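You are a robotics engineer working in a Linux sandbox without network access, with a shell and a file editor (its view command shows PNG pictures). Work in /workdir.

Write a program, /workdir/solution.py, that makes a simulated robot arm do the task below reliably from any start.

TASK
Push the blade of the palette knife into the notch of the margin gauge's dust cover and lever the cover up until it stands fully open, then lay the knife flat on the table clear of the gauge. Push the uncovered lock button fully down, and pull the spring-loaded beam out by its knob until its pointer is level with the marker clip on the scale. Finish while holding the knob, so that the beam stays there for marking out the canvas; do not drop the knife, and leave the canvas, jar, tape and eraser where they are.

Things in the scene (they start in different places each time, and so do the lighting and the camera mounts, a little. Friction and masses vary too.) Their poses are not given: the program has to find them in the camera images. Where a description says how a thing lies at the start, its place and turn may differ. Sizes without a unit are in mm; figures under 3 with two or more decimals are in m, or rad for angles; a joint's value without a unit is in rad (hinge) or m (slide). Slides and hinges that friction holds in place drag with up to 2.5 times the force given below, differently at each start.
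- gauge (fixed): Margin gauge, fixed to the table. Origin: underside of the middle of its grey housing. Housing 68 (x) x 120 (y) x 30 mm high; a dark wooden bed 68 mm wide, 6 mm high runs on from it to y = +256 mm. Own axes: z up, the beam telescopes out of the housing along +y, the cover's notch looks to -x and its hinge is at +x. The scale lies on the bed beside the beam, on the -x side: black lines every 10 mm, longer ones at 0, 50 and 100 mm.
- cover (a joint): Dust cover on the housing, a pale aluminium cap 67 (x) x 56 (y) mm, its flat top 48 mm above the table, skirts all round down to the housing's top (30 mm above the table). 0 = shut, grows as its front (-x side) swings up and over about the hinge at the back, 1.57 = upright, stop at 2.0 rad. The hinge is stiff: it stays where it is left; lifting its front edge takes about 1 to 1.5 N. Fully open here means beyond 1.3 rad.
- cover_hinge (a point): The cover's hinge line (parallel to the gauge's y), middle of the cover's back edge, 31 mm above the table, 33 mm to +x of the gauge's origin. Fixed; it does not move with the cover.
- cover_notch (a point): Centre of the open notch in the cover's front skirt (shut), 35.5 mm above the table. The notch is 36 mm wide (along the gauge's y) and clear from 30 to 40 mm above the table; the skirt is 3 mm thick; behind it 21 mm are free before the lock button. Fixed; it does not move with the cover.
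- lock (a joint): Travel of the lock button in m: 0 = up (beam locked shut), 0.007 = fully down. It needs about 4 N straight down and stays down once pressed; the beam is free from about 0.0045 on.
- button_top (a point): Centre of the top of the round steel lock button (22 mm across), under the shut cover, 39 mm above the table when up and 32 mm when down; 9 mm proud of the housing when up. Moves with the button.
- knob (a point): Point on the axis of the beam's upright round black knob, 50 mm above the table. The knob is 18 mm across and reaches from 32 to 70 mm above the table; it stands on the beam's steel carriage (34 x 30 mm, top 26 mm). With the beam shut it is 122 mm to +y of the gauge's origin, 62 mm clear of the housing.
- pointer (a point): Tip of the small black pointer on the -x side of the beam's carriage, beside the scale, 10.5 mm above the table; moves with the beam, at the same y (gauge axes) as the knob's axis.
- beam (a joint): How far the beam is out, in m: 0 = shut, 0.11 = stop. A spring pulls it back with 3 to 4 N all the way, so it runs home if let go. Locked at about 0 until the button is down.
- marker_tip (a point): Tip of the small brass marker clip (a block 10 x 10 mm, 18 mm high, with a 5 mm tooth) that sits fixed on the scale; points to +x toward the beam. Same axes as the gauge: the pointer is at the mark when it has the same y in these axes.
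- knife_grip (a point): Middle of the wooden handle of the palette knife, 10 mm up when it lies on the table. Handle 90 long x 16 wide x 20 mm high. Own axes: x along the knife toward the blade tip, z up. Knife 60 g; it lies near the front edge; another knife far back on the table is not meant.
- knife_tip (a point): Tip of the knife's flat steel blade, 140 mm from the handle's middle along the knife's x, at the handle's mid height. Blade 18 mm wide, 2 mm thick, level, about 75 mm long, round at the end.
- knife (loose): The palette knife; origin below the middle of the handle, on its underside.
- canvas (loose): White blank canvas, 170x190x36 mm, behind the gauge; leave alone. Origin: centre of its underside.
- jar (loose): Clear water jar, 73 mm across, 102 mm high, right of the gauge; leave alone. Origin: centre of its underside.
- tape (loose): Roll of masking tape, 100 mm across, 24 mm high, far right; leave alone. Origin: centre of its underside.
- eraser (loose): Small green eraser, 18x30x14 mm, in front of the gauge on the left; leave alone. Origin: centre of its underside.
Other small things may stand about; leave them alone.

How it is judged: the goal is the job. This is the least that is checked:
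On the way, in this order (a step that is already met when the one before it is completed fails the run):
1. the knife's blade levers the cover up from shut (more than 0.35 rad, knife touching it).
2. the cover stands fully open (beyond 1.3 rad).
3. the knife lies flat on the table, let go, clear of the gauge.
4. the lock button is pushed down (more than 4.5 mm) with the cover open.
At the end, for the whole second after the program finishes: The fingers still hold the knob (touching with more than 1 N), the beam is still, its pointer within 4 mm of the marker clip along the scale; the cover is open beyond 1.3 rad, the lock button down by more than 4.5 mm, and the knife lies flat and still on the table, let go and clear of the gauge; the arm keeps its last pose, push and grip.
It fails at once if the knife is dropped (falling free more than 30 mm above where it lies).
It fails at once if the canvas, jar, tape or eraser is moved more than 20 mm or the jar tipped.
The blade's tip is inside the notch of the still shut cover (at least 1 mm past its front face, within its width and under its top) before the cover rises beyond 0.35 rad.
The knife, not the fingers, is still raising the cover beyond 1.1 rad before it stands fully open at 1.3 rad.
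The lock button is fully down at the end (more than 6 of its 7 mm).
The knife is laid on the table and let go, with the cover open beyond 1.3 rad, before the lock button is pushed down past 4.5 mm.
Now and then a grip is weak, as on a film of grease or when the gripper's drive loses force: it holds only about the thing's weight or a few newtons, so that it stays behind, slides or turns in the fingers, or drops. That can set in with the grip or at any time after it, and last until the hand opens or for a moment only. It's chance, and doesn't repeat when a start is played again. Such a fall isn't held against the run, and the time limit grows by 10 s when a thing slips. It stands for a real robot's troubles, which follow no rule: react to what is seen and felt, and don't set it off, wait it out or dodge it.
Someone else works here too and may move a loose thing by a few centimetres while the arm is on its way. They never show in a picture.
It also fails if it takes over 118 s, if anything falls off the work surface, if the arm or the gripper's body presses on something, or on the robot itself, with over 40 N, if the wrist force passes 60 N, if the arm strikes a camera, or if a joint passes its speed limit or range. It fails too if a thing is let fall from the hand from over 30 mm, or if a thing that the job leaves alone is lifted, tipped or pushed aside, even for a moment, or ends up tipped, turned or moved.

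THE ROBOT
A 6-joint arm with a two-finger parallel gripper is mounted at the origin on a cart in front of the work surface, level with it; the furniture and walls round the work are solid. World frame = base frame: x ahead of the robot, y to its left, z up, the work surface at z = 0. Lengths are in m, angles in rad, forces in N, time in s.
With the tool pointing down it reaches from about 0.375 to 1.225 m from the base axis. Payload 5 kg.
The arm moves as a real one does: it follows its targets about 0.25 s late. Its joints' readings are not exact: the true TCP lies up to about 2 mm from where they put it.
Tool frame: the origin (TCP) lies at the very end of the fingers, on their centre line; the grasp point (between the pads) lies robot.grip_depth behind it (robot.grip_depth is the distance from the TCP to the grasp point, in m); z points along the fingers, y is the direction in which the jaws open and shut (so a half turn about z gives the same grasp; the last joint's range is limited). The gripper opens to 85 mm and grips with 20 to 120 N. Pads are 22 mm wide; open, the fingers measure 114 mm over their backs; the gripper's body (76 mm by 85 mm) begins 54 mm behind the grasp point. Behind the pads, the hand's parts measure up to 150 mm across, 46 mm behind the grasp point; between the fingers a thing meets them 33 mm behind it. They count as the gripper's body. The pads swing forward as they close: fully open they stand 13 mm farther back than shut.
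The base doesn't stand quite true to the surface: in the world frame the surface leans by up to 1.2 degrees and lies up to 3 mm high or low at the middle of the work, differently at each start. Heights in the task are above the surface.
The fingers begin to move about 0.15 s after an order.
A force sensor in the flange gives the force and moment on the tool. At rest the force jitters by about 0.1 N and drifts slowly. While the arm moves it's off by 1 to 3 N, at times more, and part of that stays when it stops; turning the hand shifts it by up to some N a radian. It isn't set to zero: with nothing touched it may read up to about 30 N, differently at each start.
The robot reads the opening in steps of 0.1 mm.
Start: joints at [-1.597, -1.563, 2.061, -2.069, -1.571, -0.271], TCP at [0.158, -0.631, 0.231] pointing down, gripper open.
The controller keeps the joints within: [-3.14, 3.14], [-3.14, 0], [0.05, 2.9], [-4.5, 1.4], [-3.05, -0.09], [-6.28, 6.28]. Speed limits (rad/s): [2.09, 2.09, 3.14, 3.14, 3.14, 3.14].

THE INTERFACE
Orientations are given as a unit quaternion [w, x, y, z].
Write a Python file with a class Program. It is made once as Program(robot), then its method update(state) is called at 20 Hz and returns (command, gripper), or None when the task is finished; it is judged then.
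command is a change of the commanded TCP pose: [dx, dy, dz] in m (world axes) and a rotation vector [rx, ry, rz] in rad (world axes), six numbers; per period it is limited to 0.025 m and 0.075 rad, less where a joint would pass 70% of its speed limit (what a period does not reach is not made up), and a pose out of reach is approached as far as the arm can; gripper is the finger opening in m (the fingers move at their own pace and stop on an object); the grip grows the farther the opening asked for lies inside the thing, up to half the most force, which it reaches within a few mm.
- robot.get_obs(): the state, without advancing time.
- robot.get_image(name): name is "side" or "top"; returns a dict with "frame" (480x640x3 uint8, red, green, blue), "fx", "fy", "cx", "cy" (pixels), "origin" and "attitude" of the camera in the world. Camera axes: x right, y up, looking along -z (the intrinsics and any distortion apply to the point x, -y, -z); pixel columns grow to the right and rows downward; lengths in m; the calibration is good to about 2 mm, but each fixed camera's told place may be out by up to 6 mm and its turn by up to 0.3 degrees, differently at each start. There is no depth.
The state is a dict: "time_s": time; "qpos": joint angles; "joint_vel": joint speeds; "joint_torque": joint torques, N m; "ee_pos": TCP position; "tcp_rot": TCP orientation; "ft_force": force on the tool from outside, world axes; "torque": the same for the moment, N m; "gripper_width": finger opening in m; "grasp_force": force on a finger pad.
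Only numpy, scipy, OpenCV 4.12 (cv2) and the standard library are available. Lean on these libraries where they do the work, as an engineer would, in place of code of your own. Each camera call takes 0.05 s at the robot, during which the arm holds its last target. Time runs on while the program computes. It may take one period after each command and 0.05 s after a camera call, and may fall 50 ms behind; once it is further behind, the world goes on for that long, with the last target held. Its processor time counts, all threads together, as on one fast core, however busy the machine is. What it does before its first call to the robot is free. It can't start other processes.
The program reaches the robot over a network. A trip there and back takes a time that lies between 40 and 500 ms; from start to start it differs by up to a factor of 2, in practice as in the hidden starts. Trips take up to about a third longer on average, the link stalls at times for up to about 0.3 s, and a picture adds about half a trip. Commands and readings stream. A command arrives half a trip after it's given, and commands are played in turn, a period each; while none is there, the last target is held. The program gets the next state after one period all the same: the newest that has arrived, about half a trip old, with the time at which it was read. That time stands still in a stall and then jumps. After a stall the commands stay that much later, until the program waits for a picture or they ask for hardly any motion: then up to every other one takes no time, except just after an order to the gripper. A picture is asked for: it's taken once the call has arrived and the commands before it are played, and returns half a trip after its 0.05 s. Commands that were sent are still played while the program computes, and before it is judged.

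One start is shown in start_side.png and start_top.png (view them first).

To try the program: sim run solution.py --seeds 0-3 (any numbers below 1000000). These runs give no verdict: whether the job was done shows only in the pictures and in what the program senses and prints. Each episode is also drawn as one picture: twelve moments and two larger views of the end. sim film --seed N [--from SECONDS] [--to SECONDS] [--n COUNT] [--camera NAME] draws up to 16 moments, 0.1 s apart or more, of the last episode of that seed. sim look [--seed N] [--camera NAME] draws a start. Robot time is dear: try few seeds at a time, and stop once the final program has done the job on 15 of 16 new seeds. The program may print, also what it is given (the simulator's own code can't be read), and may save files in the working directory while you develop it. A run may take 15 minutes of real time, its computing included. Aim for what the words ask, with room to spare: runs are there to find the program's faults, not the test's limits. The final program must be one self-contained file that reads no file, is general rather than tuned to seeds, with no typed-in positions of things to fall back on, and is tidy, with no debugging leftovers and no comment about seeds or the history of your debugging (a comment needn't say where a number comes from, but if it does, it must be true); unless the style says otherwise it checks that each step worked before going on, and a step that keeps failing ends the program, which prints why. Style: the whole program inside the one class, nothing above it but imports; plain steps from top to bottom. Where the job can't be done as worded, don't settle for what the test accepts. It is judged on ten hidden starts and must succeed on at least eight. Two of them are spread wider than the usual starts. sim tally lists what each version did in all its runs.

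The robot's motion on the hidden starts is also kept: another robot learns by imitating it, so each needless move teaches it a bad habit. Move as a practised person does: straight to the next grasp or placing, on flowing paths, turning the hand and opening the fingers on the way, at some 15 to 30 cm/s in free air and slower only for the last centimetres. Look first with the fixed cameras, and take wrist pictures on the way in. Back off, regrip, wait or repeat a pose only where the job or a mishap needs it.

View /workdir/start_side.png

View /workdir/start_top.png

```bash
cd /workdir; ls -la; sim --help; sim run --help; sim look --help; sim film --help; nproc; python3 -V
```

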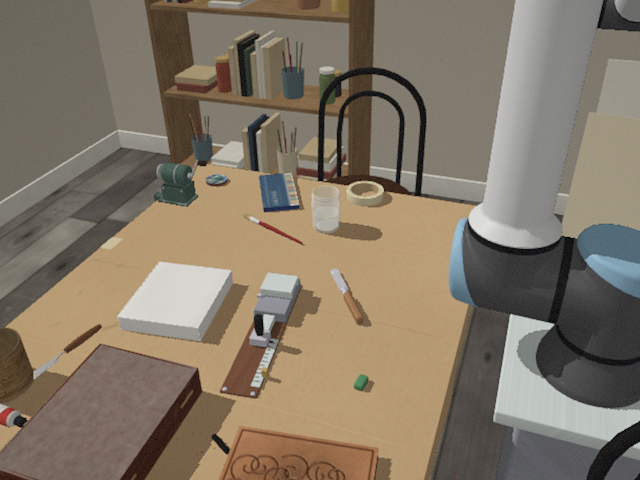

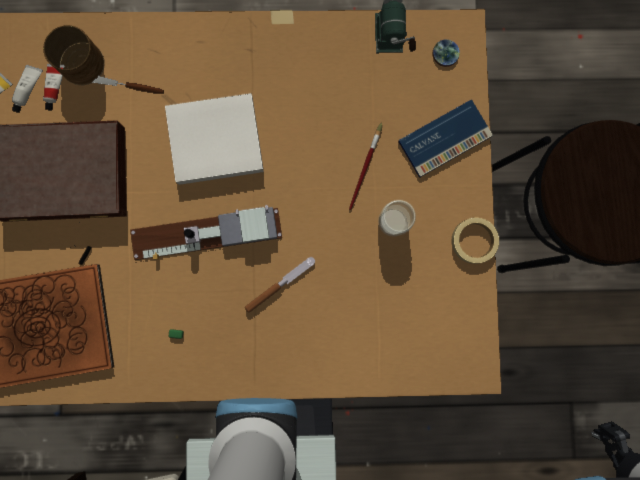

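```text
total 792
drwxr-xr-x  3 agent agent   4096 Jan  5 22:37 .
drwxr-xr-x 23 root  root    4096 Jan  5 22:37 ..
drwxr-xr-x  2 agent agent   4096 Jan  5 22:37 pics
-rw-r--r--  1 agent agent 483532 Jan  1  1970 start_side.png
-rw-r--r--  1 agent agent 308316 Jan  1  1970 start_top.png
usage: sim [-h] {run,look,film,tally} ...

positional arguments:
  {run,look,film,tally}

options:
  -h, --help            show this help message and exit
usage: sim run [-h] [--seeds SEEDS] [--film] program

positional arguments:
  program

options:
  -h, --help     show this help message and exit
  --seeds SEEDS
  --film
usage: sim look [-h] [--seed SEED] [--camera CAMERA]

options:
  -h, --help       show this help message and exit
  --seed SEED
  --camera CAMERA
usage: sim film [-h] [--seed SEED] [--from START] [--to STOP] [--n N]
                [--camera CAMERA]

options:
  -h, --help       show this help message and exit
  --seed SEED
  --from START
  --to STOP
  --n N
  --camera CAMERA
4
Python 3.13.15
```

```bash
cd /workdir; mkdir -p data; cat > cap.py <<'E'
import numpy as np, pickle, time, os
class Program:
    def __init__(s, robot):
        s.r=robot
    def update(s, st):
        d={n:s.r.get_image(n) for n in ('top','side')}
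        d['st']=st
        print(st, s.r.grip_depth, [a for a in dir(s.r) if a[0]!='_'])
        for n in ('top','side'): print({k:v for k,v in d[n].items() if k!='frame'})
        pickle.dump(d,open('/workdir/data/c_%d.pkl'%int(time.time()*1000),'wb'))
        return None
E
time sim run cap.py --seeds 0-1; ls data pics; sim tally; sim look --seed 2
```

```text
seed 0: ran (2.44 s)
  peaks (forces smoothed over 0.04 s; joint_speed as a share of its limit): {'wrist_N': 0.05, 'joint_speed': 0.0}
  printed:
    {'time_s': 0.0, 'qpos': array([-1.59700574, -1.563303  ,  2.06121083, -2.06879788, -1.57079924,
           -0.27101495]), 'joint_vel': array([ 1.22039955e-03, -8.86069497e-04, -2.84922918e-03, -1.26248527e-03,
           -2.05430174e-03,  5.40487851e-05]), 'joint_torque': array([-3.23667517e-01, -4.13376532e+01, -4.17120228e+01, -4.14723303e+00,
            7.87613495e-03,  2.67910694e-03]), 'ee_pos': array([ 0.15752653, -0.63063662,  0.23134104]), 'tcp_rot': array([ 3.85477344e-05,  7.88152160e-01, -6.15480439e-01,  2.66952881e-05]), 'ft_force': array([  3.45179312,   6.20402339, -10.3642882 ]), 'torque': array([ 0.21465697, -0.01723679,  0.06212645]), 'grasp_force': 0.0, 'gripper_width': 0.08541} 0.0187 ['MotionError', 'get_image', 'get_obs', 'grip_depth']
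    {'fx': 629.8980361293243, 'fy': 629.8980361293243, 'cx': 320.55888811774054, 'cy': 239.38619672167593, 'origin': array([ 0.47921107, -0.11264933,  1.37477073]), 'attitude': array([ 0.70733102,  0.03193988, -0.02520315, -0.70571062])}
    {'fx': 602.5927308771044, 'fy': 602.5927308771044, 'cx': 317.04961592076353, 'cy': 236.049890069386, 'origin': array([0.1522668 , 0.90102685, 0.79846301]), 'attitude': array([-0.1590305 , -0.09405145,  0.46348925,  0.86662642])}
seed 1: ran (2.31 s)
  peaks (forces smoothed over 0.04 s; joint_speed as a share of its limit): {'wrist_N': 0.03, 'joint_speed': 0.0}
  printed:
    {'time_s': 0.0, 'qpos': array([-1.5969988 , -1.56329652,  2.06120111, -2.06880471, -1.57079716,
           -0.27099657]), 'joint_vel': array([-8.53118384e-04,  2.28605754e-04, -2.41688755e-03,  5.32657955e-05,
            1.61398861e-03,  2.50453844e-03]), 'joint_torque': array([ 7.74614135e-01, -4.22829757e+01, -4.14248198e+01, -4.12051998e+00,
            4.80247193e-02,  6.27889248e-03]), 'ee_pos': array([ 0.15753131, -0.63064331,  0.23134384]), 'tcp_rot': array([ 4.19743153e-05,  7.88148644e-01, -6.15484941e-01,  3.05223158e-05]), 'ft_force': array([ 0.80499434, -6.22129095, -2.68085003]), 'torque': array([0.02207072, 0.00035603, 0.0204223 ]), 'grasp_force': 0.0, 'gripper_width': 0.08541} 0.0187 ['MotionError', 'get_image', 'get_obs', 'grip_depth']
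    {'fx': 629.8980361293243, 'fy': 629.8980361293243, 'cx': 320.55888811774054, 'cy': 239.38619672167593, 'origin': array([ 0.50116745, -0.10653833,  1.36873224]), 'attitude': array([-0.70019511, -0.01157459,  0.01675017,  0.71366117])}
    {'fx': 602.5927308771044, 'fy': 602.5927308771044, 'cx': 317.04961592076353, 'cy': 236.049890069386, 'origin': array([0.18299855, 0.91573095, 0.81281397]), 'attitude': array([-0.15783043, -0.07794564,  0.4609355 ,  0.86980026])}
2 run
data:
c_1799188652250.pkl
c_1799188652447.pkl

pics:
version 1, cap.py: 2 runs, on seeds 0-1; peak wrist force 0 N, highest fall 0 mm, largest shift of a thing to be left alone 0 mm
The program as it stands hasn't run.
picture: /workdir/pics/look_1.png

real	0m7.517s
user	0m0.024s
sys	0m0.004s
```

View /workdir/pics/look_1.png

```bash
cd /workdir; sed -i '/print/d' cap.py; sim run cap.py --seeds 2-15 | tail -3; cd data; i=0; for f in $(ls c_*.pkl); do mv $f s$i.pkl; i=$((i+1)); done; ls; cd ..; sim look --seed 0 --camera foo
cat > mont.py <<'E'
import pickle,cv2,numpy as np
for n in ('top','side'):
    ims=[pickle.load(open(f'data/s{i}.pkl','rb'))[n]['frame'][:,:,::-1] for i in range(16)]
    ims=[im[100:420,40:500] if n=='top' else im[160:480,80:540] for im in ims]
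    cv2.imwrite(f'pics/m_{n}.png',np.vstack([np.hstack(ims[i*4:i*4+4]) for i in range(4)]))
E
python3 mont.py
```

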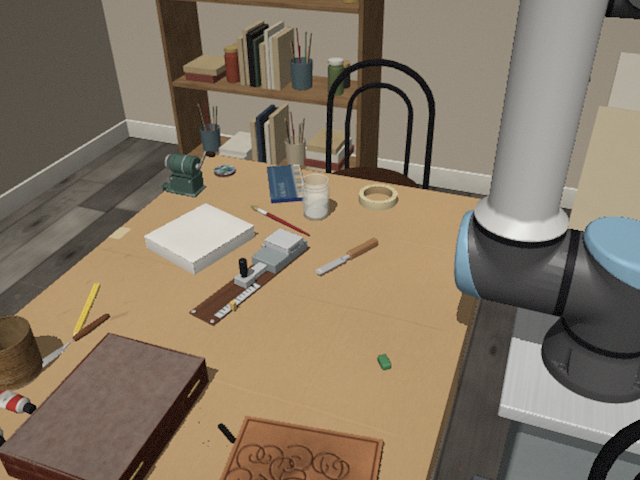

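```text
seed 15: ran (2.47 s)
  peaks (forces smoothed over 0.04 s; joint_speed as a share of its limit): {'wrist_N': 0.04, 'joint_speed': 0.0}
14 run
s0.pkl
s1.pkl
s10.pkl
s11.pkl
s12.pkl
s13.pkl
s14.pkl
s15.pkl
s2.pkl
s3.pkl
s4.pkl
s5.pkl
s6.pkl
s7.pkl
s8.pkl
s9.pkl
refused: cameras: side, top
```

View /workdir/pics/m_top.png

View /workdir/pics/m_side.png

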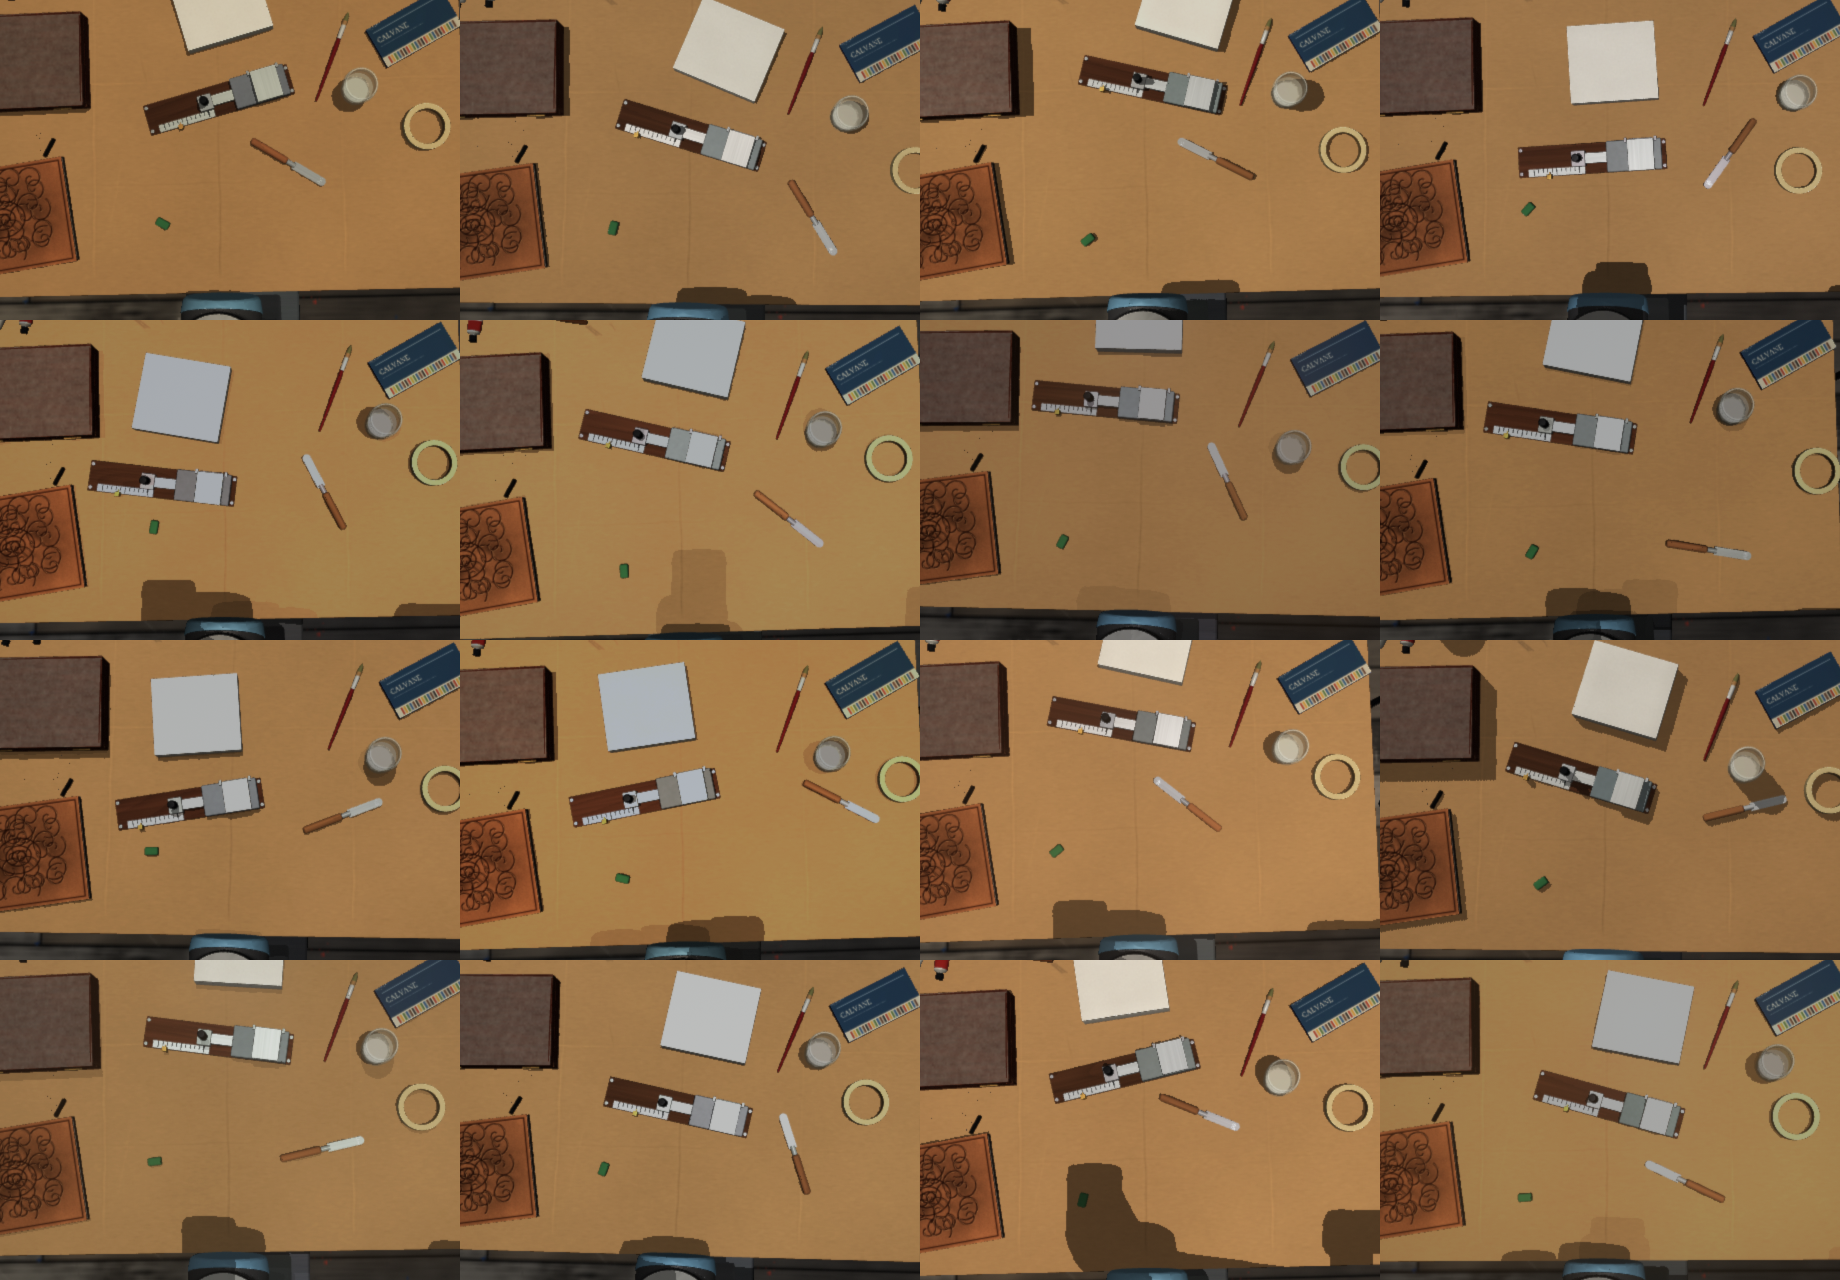

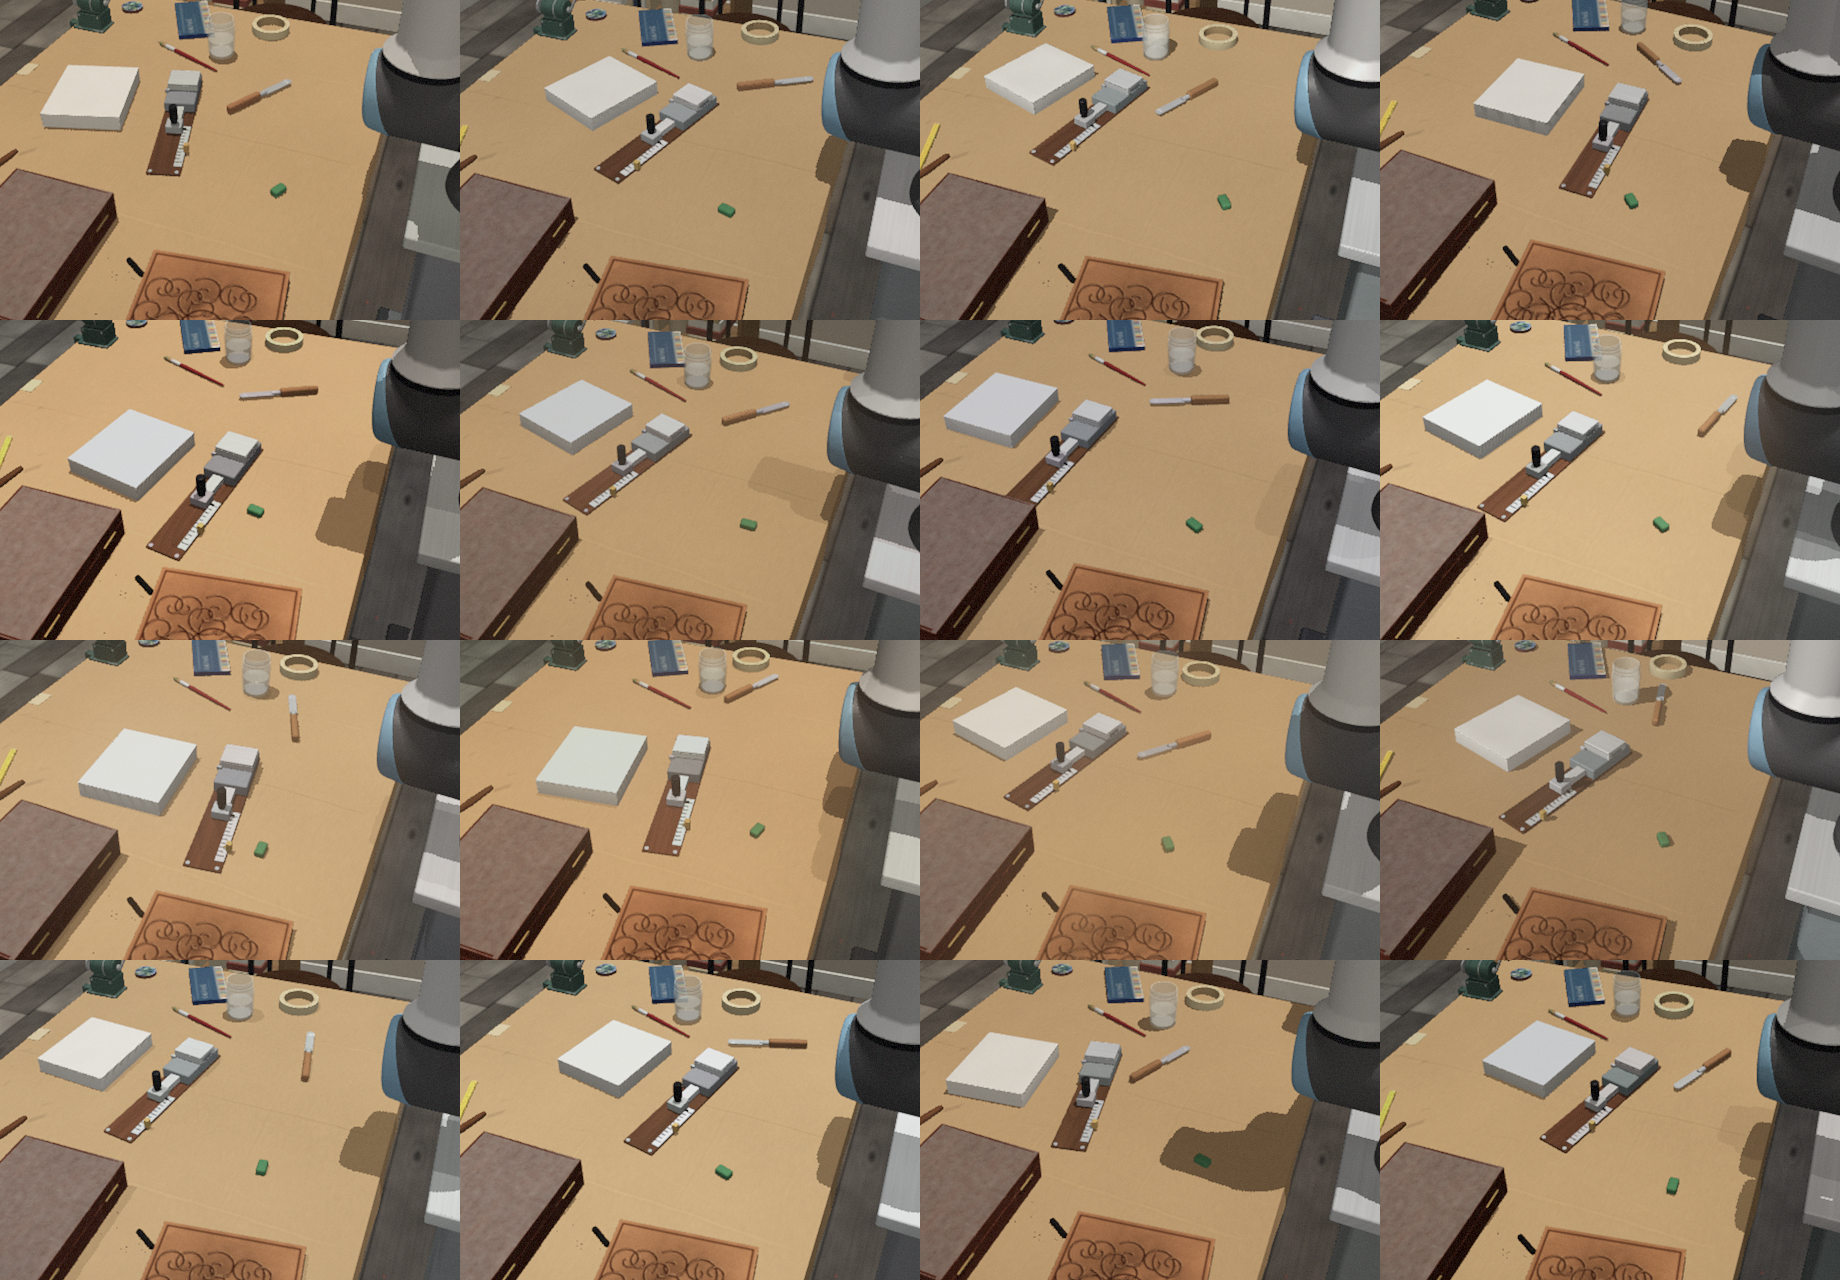

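```bash
cd /workdir; cat > z.py <<'E'
import pickle,cv2,numpy as np
def L(i,n): return pickle.load(open(f'data/s{i}.pkl','rb'))[n]['frame'][:,:,::-1]
def Z(im,k): return cv2.resize(im,None,fx=k,fy=k,interpolation=cv2.INTER_CUBIC)
a=Z(L(3,'top')[210:300,170:430],7); b=Z(L(11,'top')[195:290,160:460],6)
cv2.imwrite('pics/z1.png',np.vstack([a[:,:1800],b]))
cv2.imwrite('pics/z2.png',np.hstack([Z(L(1,'side')[230:350,205:345],7),Z(L(3,'side')[240:360,250:340],7)]))
E
python3 z.py
```

View /workdir/pics/z1.png

View /workdir/pics/z2.png

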